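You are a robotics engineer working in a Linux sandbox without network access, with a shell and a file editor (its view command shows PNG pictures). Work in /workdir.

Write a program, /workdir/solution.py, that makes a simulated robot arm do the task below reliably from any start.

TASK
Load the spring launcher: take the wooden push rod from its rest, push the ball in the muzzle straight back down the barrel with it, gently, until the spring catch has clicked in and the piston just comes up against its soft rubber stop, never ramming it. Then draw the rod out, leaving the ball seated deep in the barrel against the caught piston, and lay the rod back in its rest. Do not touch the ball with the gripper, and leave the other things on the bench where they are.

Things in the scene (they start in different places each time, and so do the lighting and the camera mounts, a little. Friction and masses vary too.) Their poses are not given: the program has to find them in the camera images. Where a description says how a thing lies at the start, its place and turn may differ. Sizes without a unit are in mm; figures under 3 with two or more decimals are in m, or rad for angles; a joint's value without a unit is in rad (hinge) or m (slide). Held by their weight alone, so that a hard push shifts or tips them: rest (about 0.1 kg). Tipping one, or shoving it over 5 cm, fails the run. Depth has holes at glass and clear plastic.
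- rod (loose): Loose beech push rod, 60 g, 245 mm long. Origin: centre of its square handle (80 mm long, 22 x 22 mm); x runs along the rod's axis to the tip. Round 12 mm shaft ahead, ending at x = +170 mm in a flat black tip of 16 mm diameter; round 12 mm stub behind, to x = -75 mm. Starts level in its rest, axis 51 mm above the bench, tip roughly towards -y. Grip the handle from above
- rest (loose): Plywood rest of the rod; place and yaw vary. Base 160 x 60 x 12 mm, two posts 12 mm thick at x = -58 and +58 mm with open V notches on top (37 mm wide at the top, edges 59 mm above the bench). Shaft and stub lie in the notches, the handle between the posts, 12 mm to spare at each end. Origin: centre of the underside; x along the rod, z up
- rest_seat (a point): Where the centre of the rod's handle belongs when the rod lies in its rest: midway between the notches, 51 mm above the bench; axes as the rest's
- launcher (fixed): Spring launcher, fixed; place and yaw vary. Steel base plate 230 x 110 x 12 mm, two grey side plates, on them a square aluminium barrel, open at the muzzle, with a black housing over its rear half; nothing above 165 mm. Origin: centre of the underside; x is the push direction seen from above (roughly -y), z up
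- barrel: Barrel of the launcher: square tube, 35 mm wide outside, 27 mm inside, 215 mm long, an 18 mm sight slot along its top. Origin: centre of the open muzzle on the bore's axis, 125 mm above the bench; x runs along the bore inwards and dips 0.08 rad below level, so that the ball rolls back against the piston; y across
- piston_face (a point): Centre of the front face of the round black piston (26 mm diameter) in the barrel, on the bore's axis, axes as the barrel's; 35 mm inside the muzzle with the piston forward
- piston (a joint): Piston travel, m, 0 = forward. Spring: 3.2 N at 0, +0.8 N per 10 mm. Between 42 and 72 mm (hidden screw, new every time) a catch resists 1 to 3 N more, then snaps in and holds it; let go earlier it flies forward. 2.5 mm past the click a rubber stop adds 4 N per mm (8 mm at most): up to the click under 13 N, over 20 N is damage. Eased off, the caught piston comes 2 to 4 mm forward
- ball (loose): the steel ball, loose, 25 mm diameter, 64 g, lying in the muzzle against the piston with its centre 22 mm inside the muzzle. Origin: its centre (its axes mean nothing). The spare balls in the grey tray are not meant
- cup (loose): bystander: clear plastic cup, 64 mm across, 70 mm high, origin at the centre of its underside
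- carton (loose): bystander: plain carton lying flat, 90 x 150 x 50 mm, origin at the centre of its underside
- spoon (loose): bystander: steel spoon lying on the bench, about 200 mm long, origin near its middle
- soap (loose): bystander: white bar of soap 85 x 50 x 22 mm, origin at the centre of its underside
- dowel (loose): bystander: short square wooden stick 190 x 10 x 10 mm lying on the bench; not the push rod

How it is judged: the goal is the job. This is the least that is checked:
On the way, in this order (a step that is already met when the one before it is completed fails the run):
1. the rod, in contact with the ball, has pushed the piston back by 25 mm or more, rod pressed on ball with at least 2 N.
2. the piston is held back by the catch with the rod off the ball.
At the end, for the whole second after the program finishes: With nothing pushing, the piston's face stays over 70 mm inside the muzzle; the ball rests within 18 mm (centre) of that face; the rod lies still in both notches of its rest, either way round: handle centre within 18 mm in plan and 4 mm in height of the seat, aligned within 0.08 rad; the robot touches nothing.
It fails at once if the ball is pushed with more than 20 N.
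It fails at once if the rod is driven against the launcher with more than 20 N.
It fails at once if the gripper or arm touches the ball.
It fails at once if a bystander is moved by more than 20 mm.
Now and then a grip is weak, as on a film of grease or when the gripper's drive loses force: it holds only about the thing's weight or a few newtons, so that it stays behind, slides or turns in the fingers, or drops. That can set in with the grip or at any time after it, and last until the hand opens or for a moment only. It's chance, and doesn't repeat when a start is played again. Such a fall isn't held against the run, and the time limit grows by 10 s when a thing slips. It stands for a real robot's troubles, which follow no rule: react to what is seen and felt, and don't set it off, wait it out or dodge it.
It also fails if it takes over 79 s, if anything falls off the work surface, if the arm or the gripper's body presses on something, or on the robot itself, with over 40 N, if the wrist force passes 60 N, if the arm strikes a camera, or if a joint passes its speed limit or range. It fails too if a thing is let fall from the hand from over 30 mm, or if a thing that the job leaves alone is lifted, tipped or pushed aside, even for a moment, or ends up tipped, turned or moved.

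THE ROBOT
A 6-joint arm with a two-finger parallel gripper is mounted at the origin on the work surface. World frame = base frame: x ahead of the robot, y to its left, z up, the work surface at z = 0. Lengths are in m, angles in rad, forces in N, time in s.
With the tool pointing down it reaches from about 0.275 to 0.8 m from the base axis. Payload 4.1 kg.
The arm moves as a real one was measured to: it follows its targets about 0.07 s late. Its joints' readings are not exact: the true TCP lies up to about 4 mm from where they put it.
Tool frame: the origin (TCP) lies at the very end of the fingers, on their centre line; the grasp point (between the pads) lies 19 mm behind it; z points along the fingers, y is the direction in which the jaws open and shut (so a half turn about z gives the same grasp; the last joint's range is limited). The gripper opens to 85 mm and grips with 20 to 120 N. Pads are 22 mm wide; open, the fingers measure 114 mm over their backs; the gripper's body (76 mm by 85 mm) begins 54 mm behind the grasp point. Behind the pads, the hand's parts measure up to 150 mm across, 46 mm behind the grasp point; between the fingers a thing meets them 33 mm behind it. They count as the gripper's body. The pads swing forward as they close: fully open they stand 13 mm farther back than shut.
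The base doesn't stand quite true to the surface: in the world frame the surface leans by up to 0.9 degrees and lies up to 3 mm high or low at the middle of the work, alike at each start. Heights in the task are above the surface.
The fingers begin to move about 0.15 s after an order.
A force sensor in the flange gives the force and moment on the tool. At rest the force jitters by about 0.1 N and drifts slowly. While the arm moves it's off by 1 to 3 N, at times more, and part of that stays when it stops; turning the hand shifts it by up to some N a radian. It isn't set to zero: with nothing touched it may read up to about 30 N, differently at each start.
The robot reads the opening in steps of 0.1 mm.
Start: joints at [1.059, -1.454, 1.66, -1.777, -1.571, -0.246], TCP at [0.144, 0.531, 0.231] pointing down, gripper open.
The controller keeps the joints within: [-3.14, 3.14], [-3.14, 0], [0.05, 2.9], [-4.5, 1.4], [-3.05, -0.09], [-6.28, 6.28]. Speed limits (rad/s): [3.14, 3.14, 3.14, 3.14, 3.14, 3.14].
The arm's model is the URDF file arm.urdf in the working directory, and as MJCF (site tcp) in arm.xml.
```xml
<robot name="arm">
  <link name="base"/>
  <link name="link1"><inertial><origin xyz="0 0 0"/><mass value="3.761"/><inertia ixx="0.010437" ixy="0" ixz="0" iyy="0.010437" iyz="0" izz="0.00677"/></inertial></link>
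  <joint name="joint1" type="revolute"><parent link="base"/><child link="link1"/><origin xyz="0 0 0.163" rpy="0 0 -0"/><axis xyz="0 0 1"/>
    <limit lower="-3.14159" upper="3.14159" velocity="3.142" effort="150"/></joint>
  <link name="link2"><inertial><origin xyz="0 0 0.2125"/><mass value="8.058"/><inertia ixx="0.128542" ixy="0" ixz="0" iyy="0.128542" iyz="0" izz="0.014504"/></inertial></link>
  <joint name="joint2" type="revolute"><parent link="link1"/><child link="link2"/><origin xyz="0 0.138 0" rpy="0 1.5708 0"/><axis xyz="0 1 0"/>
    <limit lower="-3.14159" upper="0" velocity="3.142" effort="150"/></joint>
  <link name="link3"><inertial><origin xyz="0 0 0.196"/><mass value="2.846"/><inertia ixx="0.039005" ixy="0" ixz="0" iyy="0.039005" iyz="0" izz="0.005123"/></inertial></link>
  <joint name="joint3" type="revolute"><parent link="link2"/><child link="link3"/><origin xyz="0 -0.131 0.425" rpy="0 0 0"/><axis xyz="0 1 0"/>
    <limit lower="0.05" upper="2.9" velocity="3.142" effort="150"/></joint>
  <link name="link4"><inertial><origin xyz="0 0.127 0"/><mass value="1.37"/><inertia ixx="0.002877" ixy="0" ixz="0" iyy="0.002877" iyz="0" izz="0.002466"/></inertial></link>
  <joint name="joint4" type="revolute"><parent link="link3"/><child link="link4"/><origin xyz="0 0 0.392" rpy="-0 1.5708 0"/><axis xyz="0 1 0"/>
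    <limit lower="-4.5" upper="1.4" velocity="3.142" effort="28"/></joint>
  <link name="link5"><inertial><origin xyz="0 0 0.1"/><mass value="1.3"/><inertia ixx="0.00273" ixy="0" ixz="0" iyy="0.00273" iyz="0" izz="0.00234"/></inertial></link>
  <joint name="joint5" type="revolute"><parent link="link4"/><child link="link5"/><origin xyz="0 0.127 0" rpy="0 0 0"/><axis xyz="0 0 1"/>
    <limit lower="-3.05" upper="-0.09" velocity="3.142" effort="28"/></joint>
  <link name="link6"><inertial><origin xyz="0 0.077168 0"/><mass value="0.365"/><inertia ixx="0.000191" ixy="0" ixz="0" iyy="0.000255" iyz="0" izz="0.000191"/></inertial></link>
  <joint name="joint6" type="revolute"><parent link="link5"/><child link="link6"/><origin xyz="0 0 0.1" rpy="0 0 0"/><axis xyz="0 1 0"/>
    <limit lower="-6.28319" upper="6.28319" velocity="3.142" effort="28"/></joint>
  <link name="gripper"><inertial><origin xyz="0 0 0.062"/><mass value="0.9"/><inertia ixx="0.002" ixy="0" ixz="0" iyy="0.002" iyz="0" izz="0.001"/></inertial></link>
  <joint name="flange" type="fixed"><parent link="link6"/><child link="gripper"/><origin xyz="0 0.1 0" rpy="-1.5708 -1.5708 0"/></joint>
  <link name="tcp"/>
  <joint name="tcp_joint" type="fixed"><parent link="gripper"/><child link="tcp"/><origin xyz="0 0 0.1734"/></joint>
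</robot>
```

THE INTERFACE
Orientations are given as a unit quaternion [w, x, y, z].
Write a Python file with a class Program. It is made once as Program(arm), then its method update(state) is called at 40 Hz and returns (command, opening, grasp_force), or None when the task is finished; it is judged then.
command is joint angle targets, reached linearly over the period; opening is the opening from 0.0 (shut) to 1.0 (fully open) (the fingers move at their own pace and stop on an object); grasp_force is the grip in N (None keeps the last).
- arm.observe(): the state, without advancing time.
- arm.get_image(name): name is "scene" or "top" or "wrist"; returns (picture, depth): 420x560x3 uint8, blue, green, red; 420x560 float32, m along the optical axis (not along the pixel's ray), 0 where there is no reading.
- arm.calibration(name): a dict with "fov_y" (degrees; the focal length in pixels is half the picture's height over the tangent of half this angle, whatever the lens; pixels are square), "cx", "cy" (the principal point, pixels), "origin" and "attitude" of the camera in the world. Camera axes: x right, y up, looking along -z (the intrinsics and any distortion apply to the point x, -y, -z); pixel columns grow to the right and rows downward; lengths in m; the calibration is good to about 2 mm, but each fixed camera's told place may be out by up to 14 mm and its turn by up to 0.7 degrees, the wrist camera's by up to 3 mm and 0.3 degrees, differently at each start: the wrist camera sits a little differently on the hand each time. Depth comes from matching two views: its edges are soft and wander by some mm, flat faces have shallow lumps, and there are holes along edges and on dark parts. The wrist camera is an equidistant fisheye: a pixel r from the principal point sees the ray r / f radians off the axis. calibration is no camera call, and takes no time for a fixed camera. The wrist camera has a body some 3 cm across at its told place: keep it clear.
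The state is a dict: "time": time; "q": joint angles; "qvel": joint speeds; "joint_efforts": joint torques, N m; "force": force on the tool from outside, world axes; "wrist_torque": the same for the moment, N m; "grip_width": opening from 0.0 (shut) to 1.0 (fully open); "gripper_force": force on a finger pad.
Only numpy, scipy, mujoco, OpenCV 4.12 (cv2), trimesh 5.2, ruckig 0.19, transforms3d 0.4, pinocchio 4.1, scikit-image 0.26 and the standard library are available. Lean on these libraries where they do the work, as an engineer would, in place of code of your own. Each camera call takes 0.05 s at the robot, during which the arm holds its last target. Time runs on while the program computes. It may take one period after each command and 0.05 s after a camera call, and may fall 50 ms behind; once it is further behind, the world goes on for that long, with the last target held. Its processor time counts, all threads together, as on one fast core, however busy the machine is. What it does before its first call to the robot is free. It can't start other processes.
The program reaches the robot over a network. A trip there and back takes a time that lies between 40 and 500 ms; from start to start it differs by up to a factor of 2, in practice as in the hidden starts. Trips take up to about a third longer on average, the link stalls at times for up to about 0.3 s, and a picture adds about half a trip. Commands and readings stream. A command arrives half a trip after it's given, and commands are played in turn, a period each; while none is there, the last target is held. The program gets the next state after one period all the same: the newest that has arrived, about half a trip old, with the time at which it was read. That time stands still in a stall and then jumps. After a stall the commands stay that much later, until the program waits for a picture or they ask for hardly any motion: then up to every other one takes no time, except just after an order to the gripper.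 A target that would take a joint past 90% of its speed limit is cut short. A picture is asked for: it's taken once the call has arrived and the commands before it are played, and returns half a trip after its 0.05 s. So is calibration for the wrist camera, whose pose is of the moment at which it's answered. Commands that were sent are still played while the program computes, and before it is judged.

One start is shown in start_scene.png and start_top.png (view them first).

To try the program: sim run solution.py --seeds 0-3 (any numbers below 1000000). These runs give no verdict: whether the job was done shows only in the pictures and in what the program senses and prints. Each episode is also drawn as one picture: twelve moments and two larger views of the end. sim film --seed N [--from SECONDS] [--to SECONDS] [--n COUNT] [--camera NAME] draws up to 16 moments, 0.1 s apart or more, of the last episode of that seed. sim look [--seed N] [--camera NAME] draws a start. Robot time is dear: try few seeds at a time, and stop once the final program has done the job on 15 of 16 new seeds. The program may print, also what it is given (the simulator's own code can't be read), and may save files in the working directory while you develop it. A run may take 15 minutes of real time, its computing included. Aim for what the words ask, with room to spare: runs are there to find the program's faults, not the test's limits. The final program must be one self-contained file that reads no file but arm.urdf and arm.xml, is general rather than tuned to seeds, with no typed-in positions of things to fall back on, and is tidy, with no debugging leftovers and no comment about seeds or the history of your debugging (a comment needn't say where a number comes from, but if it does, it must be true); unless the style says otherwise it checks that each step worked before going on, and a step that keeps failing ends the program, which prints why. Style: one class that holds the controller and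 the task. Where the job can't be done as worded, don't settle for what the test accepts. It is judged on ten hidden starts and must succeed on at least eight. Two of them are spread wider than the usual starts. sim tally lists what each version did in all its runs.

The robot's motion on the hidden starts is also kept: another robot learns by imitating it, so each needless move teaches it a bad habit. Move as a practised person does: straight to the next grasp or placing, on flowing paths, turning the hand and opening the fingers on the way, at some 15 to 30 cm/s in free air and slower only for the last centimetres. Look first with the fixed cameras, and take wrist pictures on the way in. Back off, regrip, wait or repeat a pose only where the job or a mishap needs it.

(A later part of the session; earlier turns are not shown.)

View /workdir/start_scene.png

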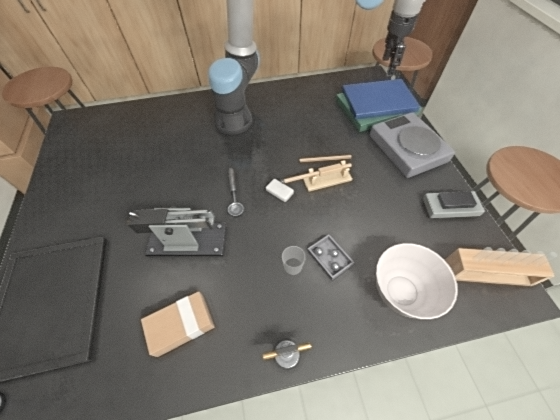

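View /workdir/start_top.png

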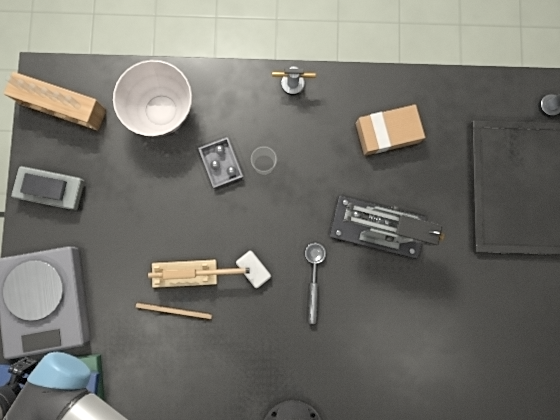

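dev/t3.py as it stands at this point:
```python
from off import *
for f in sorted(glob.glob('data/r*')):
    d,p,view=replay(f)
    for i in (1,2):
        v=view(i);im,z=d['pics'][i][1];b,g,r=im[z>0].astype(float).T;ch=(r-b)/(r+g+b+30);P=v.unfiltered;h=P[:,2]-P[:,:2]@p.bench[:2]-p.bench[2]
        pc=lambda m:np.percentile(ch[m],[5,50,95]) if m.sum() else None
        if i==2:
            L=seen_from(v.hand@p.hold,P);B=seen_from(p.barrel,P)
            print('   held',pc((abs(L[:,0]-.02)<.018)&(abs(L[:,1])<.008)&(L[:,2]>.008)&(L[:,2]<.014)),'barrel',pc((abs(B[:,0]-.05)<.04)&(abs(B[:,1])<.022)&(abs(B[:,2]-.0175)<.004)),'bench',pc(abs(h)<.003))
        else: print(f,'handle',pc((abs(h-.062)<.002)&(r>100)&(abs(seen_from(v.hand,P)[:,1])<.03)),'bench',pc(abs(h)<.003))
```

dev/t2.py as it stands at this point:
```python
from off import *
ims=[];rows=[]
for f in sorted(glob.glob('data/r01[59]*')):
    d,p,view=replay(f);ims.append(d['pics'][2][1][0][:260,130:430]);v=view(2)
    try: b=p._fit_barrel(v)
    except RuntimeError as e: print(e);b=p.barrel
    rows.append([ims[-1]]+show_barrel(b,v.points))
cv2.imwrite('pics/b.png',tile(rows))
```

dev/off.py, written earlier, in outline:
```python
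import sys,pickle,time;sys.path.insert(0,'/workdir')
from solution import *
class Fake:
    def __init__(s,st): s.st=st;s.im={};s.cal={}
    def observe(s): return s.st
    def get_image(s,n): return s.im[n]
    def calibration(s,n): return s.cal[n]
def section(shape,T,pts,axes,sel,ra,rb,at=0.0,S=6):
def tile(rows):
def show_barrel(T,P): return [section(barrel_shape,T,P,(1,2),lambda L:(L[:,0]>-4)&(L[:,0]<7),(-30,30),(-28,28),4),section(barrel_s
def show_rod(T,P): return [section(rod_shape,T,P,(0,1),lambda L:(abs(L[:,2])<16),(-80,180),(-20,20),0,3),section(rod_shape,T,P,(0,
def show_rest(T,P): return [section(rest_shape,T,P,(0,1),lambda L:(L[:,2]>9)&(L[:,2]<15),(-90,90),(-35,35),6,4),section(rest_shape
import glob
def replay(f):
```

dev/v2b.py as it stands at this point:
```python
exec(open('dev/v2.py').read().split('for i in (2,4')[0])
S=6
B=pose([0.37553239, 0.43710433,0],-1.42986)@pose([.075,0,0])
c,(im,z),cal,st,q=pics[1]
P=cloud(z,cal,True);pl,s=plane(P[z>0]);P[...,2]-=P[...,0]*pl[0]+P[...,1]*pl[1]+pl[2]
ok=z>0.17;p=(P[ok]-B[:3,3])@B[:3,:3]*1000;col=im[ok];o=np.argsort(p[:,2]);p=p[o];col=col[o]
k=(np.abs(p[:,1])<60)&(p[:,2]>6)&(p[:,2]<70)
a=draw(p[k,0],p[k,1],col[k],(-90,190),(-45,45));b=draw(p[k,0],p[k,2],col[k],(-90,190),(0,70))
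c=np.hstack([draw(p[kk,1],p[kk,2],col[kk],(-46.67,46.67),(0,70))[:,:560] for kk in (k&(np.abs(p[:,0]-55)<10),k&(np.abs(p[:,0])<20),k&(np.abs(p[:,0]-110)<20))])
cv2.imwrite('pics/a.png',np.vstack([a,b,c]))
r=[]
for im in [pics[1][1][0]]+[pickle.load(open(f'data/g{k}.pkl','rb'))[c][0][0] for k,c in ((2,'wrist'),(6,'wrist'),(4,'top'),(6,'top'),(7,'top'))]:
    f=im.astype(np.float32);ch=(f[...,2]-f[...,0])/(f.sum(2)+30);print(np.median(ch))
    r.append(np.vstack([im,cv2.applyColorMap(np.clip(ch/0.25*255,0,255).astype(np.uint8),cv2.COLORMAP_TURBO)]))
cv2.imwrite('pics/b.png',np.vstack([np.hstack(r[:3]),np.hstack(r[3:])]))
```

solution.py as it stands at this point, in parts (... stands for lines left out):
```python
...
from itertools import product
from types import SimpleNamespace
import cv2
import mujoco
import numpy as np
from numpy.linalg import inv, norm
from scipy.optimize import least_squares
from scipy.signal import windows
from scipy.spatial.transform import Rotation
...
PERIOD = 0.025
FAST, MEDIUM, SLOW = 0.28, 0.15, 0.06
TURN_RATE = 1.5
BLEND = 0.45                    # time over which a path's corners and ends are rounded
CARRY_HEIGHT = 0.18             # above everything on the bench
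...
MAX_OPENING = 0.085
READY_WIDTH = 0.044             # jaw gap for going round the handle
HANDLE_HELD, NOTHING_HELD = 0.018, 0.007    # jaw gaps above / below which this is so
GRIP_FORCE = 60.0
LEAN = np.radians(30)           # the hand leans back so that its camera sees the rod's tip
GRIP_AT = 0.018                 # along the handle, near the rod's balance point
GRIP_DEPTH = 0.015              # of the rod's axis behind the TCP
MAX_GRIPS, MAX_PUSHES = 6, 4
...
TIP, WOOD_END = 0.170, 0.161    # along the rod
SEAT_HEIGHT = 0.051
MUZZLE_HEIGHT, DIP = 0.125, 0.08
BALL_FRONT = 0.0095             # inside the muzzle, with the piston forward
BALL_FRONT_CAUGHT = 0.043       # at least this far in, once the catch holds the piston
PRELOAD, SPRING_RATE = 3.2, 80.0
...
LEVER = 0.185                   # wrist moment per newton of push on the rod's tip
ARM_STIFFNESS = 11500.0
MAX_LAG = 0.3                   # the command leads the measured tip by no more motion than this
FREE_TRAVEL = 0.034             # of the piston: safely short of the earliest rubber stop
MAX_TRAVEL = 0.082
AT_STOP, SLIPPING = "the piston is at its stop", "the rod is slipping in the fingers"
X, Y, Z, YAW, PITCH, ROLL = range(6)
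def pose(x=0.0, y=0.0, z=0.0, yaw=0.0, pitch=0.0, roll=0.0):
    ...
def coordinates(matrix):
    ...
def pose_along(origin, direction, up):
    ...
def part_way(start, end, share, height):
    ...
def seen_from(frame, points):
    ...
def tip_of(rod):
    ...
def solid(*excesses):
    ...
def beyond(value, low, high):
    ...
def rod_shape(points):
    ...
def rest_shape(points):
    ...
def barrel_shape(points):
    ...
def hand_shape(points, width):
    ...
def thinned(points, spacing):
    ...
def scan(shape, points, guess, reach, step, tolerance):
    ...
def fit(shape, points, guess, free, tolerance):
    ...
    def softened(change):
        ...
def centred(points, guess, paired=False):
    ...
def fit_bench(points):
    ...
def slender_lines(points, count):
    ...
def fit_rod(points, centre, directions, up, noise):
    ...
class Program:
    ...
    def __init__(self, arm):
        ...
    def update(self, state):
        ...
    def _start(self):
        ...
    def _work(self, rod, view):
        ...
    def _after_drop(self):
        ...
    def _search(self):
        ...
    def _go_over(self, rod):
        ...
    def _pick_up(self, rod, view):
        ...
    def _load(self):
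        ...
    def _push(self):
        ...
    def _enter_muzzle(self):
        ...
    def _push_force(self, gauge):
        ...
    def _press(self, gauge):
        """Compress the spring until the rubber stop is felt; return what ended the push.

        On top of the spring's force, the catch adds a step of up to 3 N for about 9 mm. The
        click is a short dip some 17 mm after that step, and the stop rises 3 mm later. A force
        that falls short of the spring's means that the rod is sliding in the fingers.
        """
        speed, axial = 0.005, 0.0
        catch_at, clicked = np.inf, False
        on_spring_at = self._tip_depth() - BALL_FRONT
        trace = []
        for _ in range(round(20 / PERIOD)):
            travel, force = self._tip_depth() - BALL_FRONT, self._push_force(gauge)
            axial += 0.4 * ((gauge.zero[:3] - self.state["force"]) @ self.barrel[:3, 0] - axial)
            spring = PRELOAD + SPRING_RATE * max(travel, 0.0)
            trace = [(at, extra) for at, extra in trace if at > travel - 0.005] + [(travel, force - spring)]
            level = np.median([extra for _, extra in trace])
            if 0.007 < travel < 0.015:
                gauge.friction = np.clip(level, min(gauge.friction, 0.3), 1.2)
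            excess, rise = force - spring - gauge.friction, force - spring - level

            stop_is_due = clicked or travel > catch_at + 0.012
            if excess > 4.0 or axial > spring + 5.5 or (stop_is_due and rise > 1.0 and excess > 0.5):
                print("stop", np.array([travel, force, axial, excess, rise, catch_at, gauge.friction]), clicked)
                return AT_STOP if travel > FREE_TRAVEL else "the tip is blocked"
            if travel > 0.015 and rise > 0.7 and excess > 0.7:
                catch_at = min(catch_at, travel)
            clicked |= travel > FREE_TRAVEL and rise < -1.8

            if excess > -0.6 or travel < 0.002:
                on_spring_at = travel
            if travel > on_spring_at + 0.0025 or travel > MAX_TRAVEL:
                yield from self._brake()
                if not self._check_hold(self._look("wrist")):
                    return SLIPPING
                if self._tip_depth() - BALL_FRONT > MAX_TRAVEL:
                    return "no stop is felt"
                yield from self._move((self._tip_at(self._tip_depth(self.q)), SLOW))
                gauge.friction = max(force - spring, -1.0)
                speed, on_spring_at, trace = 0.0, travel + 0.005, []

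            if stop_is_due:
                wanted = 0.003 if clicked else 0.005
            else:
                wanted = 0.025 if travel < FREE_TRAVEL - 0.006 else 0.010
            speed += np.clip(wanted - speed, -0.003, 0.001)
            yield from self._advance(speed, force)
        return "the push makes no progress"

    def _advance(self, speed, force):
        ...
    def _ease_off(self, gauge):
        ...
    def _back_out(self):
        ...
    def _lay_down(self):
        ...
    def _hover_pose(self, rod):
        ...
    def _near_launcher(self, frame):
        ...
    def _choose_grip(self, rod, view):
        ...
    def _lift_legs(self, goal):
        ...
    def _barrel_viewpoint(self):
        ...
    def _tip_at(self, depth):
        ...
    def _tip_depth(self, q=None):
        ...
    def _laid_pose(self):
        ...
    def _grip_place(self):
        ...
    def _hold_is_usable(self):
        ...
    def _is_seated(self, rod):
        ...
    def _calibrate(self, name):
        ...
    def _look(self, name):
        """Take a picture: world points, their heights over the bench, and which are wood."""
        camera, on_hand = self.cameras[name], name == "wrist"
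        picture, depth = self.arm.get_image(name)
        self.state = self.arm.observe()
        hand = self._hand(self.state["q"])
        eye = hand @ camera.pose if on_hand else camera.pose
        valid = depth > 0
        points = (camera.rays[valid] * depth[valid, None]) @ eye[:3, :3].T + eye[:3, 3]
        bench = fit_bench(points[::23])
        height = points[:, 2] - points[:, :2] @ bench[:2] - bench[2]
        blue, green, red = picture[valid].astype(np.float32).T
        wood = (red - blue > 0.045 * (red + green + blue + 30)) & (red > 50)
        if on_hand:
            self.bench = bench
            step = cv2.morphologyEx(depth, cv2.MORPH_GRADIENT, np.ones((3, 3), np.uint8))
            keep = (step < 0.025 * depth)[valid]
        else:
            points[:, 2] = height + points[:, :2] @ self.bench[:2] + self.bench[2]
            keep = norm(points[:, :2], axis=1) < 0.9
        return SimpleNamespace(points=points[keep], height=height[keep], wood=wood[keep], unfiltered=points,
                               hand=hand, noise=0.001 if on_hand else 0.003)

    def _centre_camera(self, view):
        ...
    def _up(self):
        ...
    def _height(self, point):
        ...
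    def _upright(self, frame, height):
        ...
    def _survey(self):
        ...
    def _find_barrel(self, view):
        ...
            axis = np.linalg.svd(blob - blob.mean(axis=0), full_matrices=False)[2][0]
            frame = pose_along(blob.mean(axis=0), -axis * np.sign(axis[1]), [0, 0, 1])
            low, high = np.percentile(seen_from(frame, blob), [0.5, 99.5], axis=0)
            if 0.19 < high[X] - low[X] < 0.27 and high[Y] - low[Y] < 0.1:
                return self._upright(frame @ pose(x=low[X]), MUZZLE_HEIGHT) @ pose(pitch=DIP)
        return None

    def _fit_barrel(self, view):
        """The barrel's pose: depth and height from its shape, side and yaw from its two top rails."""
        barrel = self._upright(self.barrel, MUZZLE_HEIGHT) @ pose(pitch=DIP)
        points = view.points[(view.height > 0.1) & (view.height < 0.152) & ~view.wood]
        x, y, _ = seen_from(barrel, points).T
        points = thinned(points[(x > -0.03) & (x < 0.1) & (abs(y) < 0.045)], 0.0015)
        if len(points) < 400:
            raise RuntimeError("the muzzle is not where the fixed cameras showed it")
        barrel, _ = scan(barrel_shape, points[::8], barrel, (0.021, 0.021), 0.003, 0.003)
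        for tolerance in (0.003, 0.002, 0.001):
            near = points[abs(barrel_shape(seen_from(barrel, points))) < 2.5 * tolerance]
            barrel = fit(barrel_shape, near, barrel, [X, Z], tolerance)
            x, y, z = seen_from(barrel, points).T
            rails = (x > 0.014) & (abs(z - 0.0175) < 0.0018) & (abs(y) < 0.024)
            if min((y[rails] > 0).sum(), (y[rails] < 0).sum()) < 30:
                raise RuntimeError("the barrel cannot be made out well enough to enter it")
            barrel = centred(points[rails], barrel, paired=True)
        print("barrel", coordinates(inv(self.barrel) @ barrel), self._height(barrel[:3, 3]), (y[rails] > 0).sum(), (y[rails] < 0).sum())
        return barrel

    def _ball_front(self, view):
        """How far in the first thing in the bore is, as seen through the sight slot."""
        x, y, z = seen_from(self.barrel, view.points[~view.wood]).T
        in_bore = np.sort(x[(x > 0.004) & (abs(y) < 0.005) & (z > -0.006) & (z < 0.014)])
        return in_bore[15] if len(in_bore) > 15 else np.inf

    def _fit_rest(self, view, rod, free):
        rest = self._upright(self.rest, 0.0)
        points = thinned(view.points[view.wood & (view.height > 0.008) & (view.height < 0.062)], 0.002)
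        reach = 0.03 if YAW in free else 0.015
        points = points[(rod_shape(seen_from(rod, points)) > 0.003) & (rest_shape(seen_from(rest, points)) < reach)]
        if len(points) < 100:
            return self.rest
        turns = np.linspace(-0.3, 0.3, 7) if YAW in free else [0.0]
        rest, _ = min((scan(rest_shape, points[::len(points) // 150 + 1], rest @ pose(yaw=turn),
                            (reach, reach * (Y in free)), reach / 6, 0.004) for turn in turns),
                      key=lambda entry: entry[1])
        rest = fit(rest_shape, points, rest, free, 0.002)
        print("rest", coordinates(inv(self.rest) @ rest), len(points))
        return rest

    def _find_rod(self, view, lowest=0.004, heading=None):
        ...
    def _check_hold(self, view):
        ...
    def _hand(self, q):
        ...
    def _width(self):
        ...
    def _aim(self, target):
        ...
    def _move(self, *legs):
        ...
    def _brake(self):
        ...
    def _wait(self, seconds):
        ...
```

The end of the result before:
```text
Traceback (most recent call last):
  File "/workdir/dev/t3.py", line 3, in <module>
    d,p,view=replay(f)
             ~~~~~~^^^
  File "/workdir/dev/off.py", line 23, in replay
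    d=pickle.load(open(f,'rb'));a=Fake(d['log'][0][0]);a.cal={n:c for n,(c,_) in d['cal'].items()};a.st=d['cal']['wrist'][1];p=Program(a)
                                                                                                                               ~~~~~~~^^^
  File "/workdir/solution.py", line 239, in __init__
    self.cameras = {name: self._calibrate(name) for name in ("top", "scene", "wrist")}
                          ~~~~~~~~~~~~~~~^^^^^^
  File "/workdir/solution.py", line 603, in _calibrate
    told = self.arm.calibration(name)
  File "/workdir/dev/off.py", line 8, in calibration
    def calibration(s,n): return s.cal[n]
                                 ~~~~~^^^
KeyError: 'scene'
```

```bash
cd /workdir; mv data/r011_792.pkl data/old011.pkl; python3 dev/t3.py
```

```text
data/r012_203.pkl handle [0.1106 0.1196 0.1277] bench [0.014  0.0183 0.0444]
   held [0.0766 0.1206 0.1325] barrel [0.012  0.0169 0.0235] bench [0.0139 0.0177 0.0537]
data/r012_59.pkl handle [0.0881 0.1085 0.1348] bench [0.0139 0.0168 0.0224]
   held [0.1312 0.1388 0.1466] barrel [0.0091 0.0132 0.0163] bench [0.0146 0.0175 0.0312]
data/r012_704.pkl handle [0.0982 0.1158 0.1444] bench [0.0142 0.0178 0.0289]
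   held [0.1207 0.1416 0.1614] barrel [0.0113 0.0138 0.0166] bench [0.015  0.0187 0.0312]
data/r015_1784.pkl handle [0.1236 0.1362 0.1571] bench [0.0135 0.0164 0.0255]
   held [0.1213 0.1339 0.1558] barrel [0.0118 0.0201 0.0458] bench [0.013  0.0164 0.0253]
data/r015_312.pkl handle [0.0815 0.1211 0.1389] bench [0.0177 0.02   0.0249]
   held [0.1184 0.1297 0.1453] barrel [0.007  0.0107 0.018 ] bench [0.0181 0.0207 0.0316]
data/r015_417.pkl handle [0.114  0.123  0.1359] bench [0.0097 0.0128 0.0197]
   held [0.0845 0.128  0.1515] barrel [0.0032 0.0049 0.0069] bench [0.0103 0.0133 0.0248]
data/r015_742.pkl handle [0.1222 0.135  0.1513] bench [0.0183 0.0212 0.0285]
   held [0.1197 0.1413 0.1615] barrel [0.0107 0.0149 0.027 ] bench [0.0185 0.0215 0.029 ]
data/r019_43.pkl handle [0.1222 0.1302 0.1507] bench [0.0121 0.015  0.0196]
   held [0.1236 0.1333 0.1558] barrel [0.0051 0.012  0.021 ] bench [0.0122 0.0152 0.0333]
data/r019_759.pkl handle [0.1066 0.136  0.1636] bench [0.0191 0.0228 0.0475]
   held [0.136  0.1492 0.1759] barrel [0.0279 0.0612 0.0787] bench [0.0179 0.0223 0.0644]
```

```bash
cd /workdir; cat > dev/ed.py <<'E'
s=open('/workdir/solution.py').read()
def rep(a,b):
    global s
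    assert s.count(a)==1,(s.count(a),a)
    s=s.replace(a,b)
def between(a,b,new):
    global s
    i=s.index(a);j=s.index(b,i);s=s[:i]+new+s[j:]
def save(): open('/workdir/solution.py','w').write(s)
E
python3 - <<'E'
exec(open('/workdir/dev/ed.py').read())
between("    def _fit_barrel(self, view):","    def _fit_rest(",'''    def _fit_barrel(self, view):
        """The barrel's pose: depth and height from its shape, side and yaw from its two top rails."""
        barrel = self._upright(self.barrel, MUZZLE_HEIGHT) @ pose(pitch=DIP)
        points = view.points[(view.height > 0.1) & (view.height < 0.152)]
        x, y, _ = seen_from(barrel, points).T
        points = thinned(points[(x > -0.035) & (x < 0.13) & (abs(y) < 0.05)], 0.0015)
        points = points[rod_shape(seen_from(view.hand @ self.hold, points)) > 0.012]
        if len(points) < 400:
            raise RuntimeError("the muzzle is not where the fixed cameras showed it")
        barrel, _ = scan(barrel_shape, points[::10], barrel, (0.027, 0.024), 0.003, 0.003)
        for tolerance in (0.003, 0.002, 0.001, 0.001):
            near = points[abs(barrel_shape(seen_from(barrel, points))) < 2.5 * tolerance]
            barrel = fit(barrel_shape, near, barrel, [X, Z], tolerance)
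            x, y, z = seen_from(barrel, points).T
            rails = (abs(x - 0.06) < 0.046) & (abs(abs(y) - 0.013) < 0.006 + tolerance) & (abs(z - 0.0175) < 0.002)
            if min((y[rails] > 0).sum(), (y[rails] < 0).sum()) < 30:
                raise RuntimeError("the barrel cannot be made out well enough to enter it")
            barrel = centred(points[rails], barrel, paired=True)
        print("barrel", coordinates(inv(self.barrel) @ barrel), self._height(barrel[:3, 3]), (y[rails] > 0).sum(), (y[rails] < 0).sum())
        return barrel

    def _ball_front(self, view):
        """How far in the first thing in the bore is, as seen through the sight slot."""
        x, y, z = seen_from(self.barrel, view.points).T
        in_bore = np.sort(x[(x > 0.004) & (abs(y) < 0.005) & (z > -0.006) & (z < 0.014)])
        return in_bore[15] if len(in_bore) > 15 else np.inf

''')
rep("0.045 * (red + green + blue + 30)) & (red > 50)\n","""0.06 * (red + green + blue + 30)) & (red > 50)
        if self.barrel is not None:     # its bright metal can mirror wooden walls
            wood[wood] = barrel_shape(seen_from(self.barrel, points[wood])) > 0.003
""")
rep("excess > 4.0 or axial > spring + 5.5","excess > 4.5 or axial > spring + 6.5")
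save()
E
python3 dev/t2.py
cat > dev/t4.py <<'E'
from off import *
import solution
orig=solution.fit_rod
def spy(points,centre,directions,up,noise):
    rod,near=orig(points,centre,directions,up,noise);x,y,z=seen_from(rod,near).T
    handle = (abs(x) < 0.038) & (z > 0.002);shaft = (x > 0.07) & (x < WOOD_END) & (np.hypot(y, z) < 0.006 + 2 * noise)
    print('      cand',coordinates(rod)[:5],handle.sum(),round(y[handle].std(),4),shaft.sum(),round(y[shaft].std(),4));return rod,near
solution.fit_rod=spy
if __name__=='__main__':
  for k in range(10):
    d=pickle.load(open(f'data/g{k}.pkl','rb'));a=Fake(d['st'])
    for c in('top','scene','wrist'): a.im[c],a.cal[c]=d[c]
    p=Program(a);print(k);rod=p._survey()
    for c in('scene','top'): print('  ',c);print('     ->',p._find_rod(p._look(c)) is not None)
E
python3 dev/t4.py 2>&1 | grep -v '^rod'
```

View /workdir/pics/b.png

```text
barrel [0.0177 0.0102 0.0004 0.047  0.0075 0.0051] 0.12483000946643207 137 161
barrel [-0.0094 -0.0034  0.0018  0.0344  0.0053  0.0081] 0.12493478676967412 276 242
barrel [-0.0002 -0.0028 -0.0008  0.0111  0.0084  0.0038] 0.12499844806012768 202 215
barrel [ 0.0054 -0.0027 -0.0008  0.0217  0.0054  0.0069] 0.12459860105530988 207 181
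barrel [-0.0094 -0.0042  0.0009  0.014   0.0066  0.0057] 0.12458935663187687 287 255
barrel [ 0.0075 -0.0001  0.0021  0.0309 -0.001   0.0071] 0.1251882120277359 162 153
numpy/_core/_methods.py:222: RuntimeWarning: Degrees of freedom <= 0 for slice
  ret = _var(a, axis=axis, dtype=dtype, out=out, ddof=ddof,
numpy/_core/_methods.py:180: RuntimeWarning: invalid value encountered in divide
  arrmean = um.true_divide(arrmean, div, out=arrmean,
numpy/_core/_methods.py:214: RuntimeWarning: invalid value encountered in scalar divide
  ret = ret.dtype.type(ret / rcount)
0
      cand [ 0.3849  0.3653  0.047  -1.4157  0.0281] 219 0.0051 175 0.0037
   scene
      cand [ 0.3756  0.3654  0.0492 -1.4607  0.024 ] 92 0.0044 76 0.0041
      cand [ 0.7241 -0.0913  0.0392  0.4467 -0.1001] 251 0.0076 3 0.0033
      cand [ 0.3974  0.2941  0.0031 -4.4674 -0.1388] 116 0.0092 89 0.0065
      cand [ 0.7649 -0.1977  0.0405 -4.2476 -0.0774] 294 0.0096 84 0.0067
     -> False
   top
      cand [ 0.2734  0.2892 -0.002  -1.4461 -0.038 ] 156 0.005 88 0.0038
      cand [ 0.7474 -0.0868  0.0411  0.4869 -0.0868] 333 0.0082 14 0.0032
      cand [ 0.4135  0.2858  0.0163 -4.5995  0.0179] 33 0.0061 170 0.0045
      cand [ 0.376   0.2926  0.0025 -4.5791 -0.0956] 166 0.007 155 0.0044
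     -> False
1
      cand [ 0.4372  0.3031  0.0467 -1.533   0.026 ] 195 0.0048 143 0.0033
   scene
      cand [ 0.4533  0.2861  0.0489 -1.5756  0.0239] 120 0.0059 76 0.0034
     -> True
   top
      cand [ 0.3637  0.3784 -0.0035 -2.0395 -0.0572] 114 0.0048 109 0.0044
      cand [ 0.4307  0.2161  0.0176 -4.6023  0.0211] 29 0.0051 193 0.0045
      cand [ 0.4372  0.3041  0.0463 -1.5319  0.0253] 194 0.0048 147 0.0035
     -> True
2
      cand [ 0.4732  0.3218  0.0481 -1.7909  0.0458] 215 0.0052 149 0.0033
   scene
      cand [ 0.4559  0.3237  0.0495 -1.8128  0.027 ] 126 0.0058 77 0.0044
     -> True
   top
      cand [ 0.3862  0.4185 -0.0022 -2.265  -0.0623] 126 0.0045 123 0.0051
      cand [ 0.4726  0.3195  0.0489 -1.7905  0.0565] 209 0.0051 149 0.0033
     -> True
3
      cand [ 0.508   0.2566  0.0462 -1.8121  0.0287] 182 0.0047 153 0.0033
   scene
      cand [ 0.5101  0.2603  0.0498 -1.8214  0.0243] 131 0.0062 67 0.0028
     -> True
   top
      cand [ 0.3708  0.2364 -0.0039  1.3894 -0.0661] 89 0.0042 105 0.0045
      cand [ 0.5077  0.255   0.0467 -1.8114  0.0428] 174 0.0045 149 0.0034
     -> True
4
      cand [ 0.3846  0.407   0.0464 -1.2999  0.0226] 237 0.0055 143 0.0031
   scene
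      cand [ 0.8332 -0.3009  0.0394  1.3049 -0.0566] 434 0.0089 135 0.006
      cand [ 0.4004  0.3676  0.0056 -4.4516 -0.0824] 148 0.0086 59 0.0058
      cand [ 0.3944  0.3802  0.0457 -4.4746  0.0017] 66 0.0056 27 0.0033
      cand [ 0.3958  0.1717 -0.005   0.891  -0.0706] 15 0.0011 32 0.0017
     -> False
   top
      cand [ 0.3981  0.1924 -0.0053  0.8891 -0.1037] 70 0.0042 158 0.0049
      cand [ 0.3829  0.3464  0.003  -4.4275 -0.1144] 156 0.0067 171 0.0047
      cand [ 0.3859  0.4021  0.0464 -1.2992  0.0316] 232 0.0054 135 0.0031
     -> True
5
      cand [ 0.5053  0.4064  0.0487 -1.2084  0.0533] 203 0.005 134 0.003
   scene
      cand [ 0.5047  0.4044  0.05   -1.238   0.0302] 136 0.0061 85 0.0036
     -> True
   top
      cand [ 0.3467  0.2847 -0.0026 -4.6918 -0.0468] 175 0.0052 117 0.0041
      cand [ 0.5115  0.3387  0.0039 -4.3915 -0.0864] 208 0.0089 206 0.0052
      cand [ 0.5049  0.4075  0.0484 -1.2081  0.0528] 202 0.005 138 0.003
     -> True
6
      cand [ 0.5181  0.1625  0.0472 -1.3362  0.0427] 203 0.005 134 0.0032
   scene
      cand [ 0.5382  0.2083  0.0035 -1.3368 -0.0686] 223 0.0094 92 0.0065
      cand [ 0.5329  0.1642  0.05   -1.3441  0.0345] 134 0.0055 50 0.0016
     -> True
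   top
      cand [ 0.3716  0.4208 -0.0036 -1.8688 -0.0548] 89 0.0054 93 0.0049
      cand [ 0.5259  0.0844  0.0157 -4.4067  0.0099] 38 0.0056 224 0.005
      cand [ 0.5176  0.1639  0.0481 -1.3354  0.0485] 199 0.0049 133 0.0032
     -> True
7
      cand [ 0.4415  0.217   0.0485 -1.7406  0.0405] 210 0.0052 163 0.0041
   scene
      cand [ 0.4615  0.22    0.049  -1.7611  0.0271] 124 0.0055 58 0.0037
     -> True
   top
      cand [ 0.3608  0.2843 -0.0032  1.5266 -0.0545] 114 0.0044 137 0.004
      cand [0.4373 0.1282 0.0157 1.3051 0.0087] 42 0.0038 197 0.0046
      cand [ 0.4414  0.2167  0.0485 -1.7404  0.0438] 211 0.0052 158 0.0041
     -> True
8
      cand [ 0.4058  0.349   0.0477 -1.2303  0.039 ] 211 0.0049 175 0.0037
   scene
      cand [ 0.8034 -0.115   0.0397  0.056   0.016 ] 393 0.0083 0 nan
      cand [ 0.1924  0.2428 -0.0028  1.2449 -0.081 ] 56 0.007 48 0.0054
      cand [ 0.3789  0.3629  0.049  -1.2556  0.0051] 113 0.0066 33 0.003
     -> True
   top
      cand [ 0.2242  0.2566 -0.0026  1.2181 -0.0597] 135 0.0046 117 0.0048
      cand [ 0.4052  0.3506  0.0478 -1.2285  0.0353] 213 0.0049 178 0.0037
     -> True
9
      cand [ 0.5082  0.2016  0.0479 -1.5656  0.0352] 193 0.0051 171 0.0039
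   scene
      cand [ 0.3222  0.3216 -0.0033  1.5673 -0.0573] 71 0.0049 55 0.005
      cand [ 0.506   0.211   0.0487 -1.6146  0.0069] 144 0.0059 86 0.0036
     -> True
   top
      cand [ 0.3252  0.2893 -0.0034 -4.6952 -0.0659] 99 0.0037 91 0.003
      cand [ 0.4968  0.1253  0.0177 -4.6581  0.0271] 26 0.0067 221 0.005
      cand [ 0.5083  0.2014  0.0478 -1.5654  0.0397] 194 0.0051 170 0.004
     -> True
```

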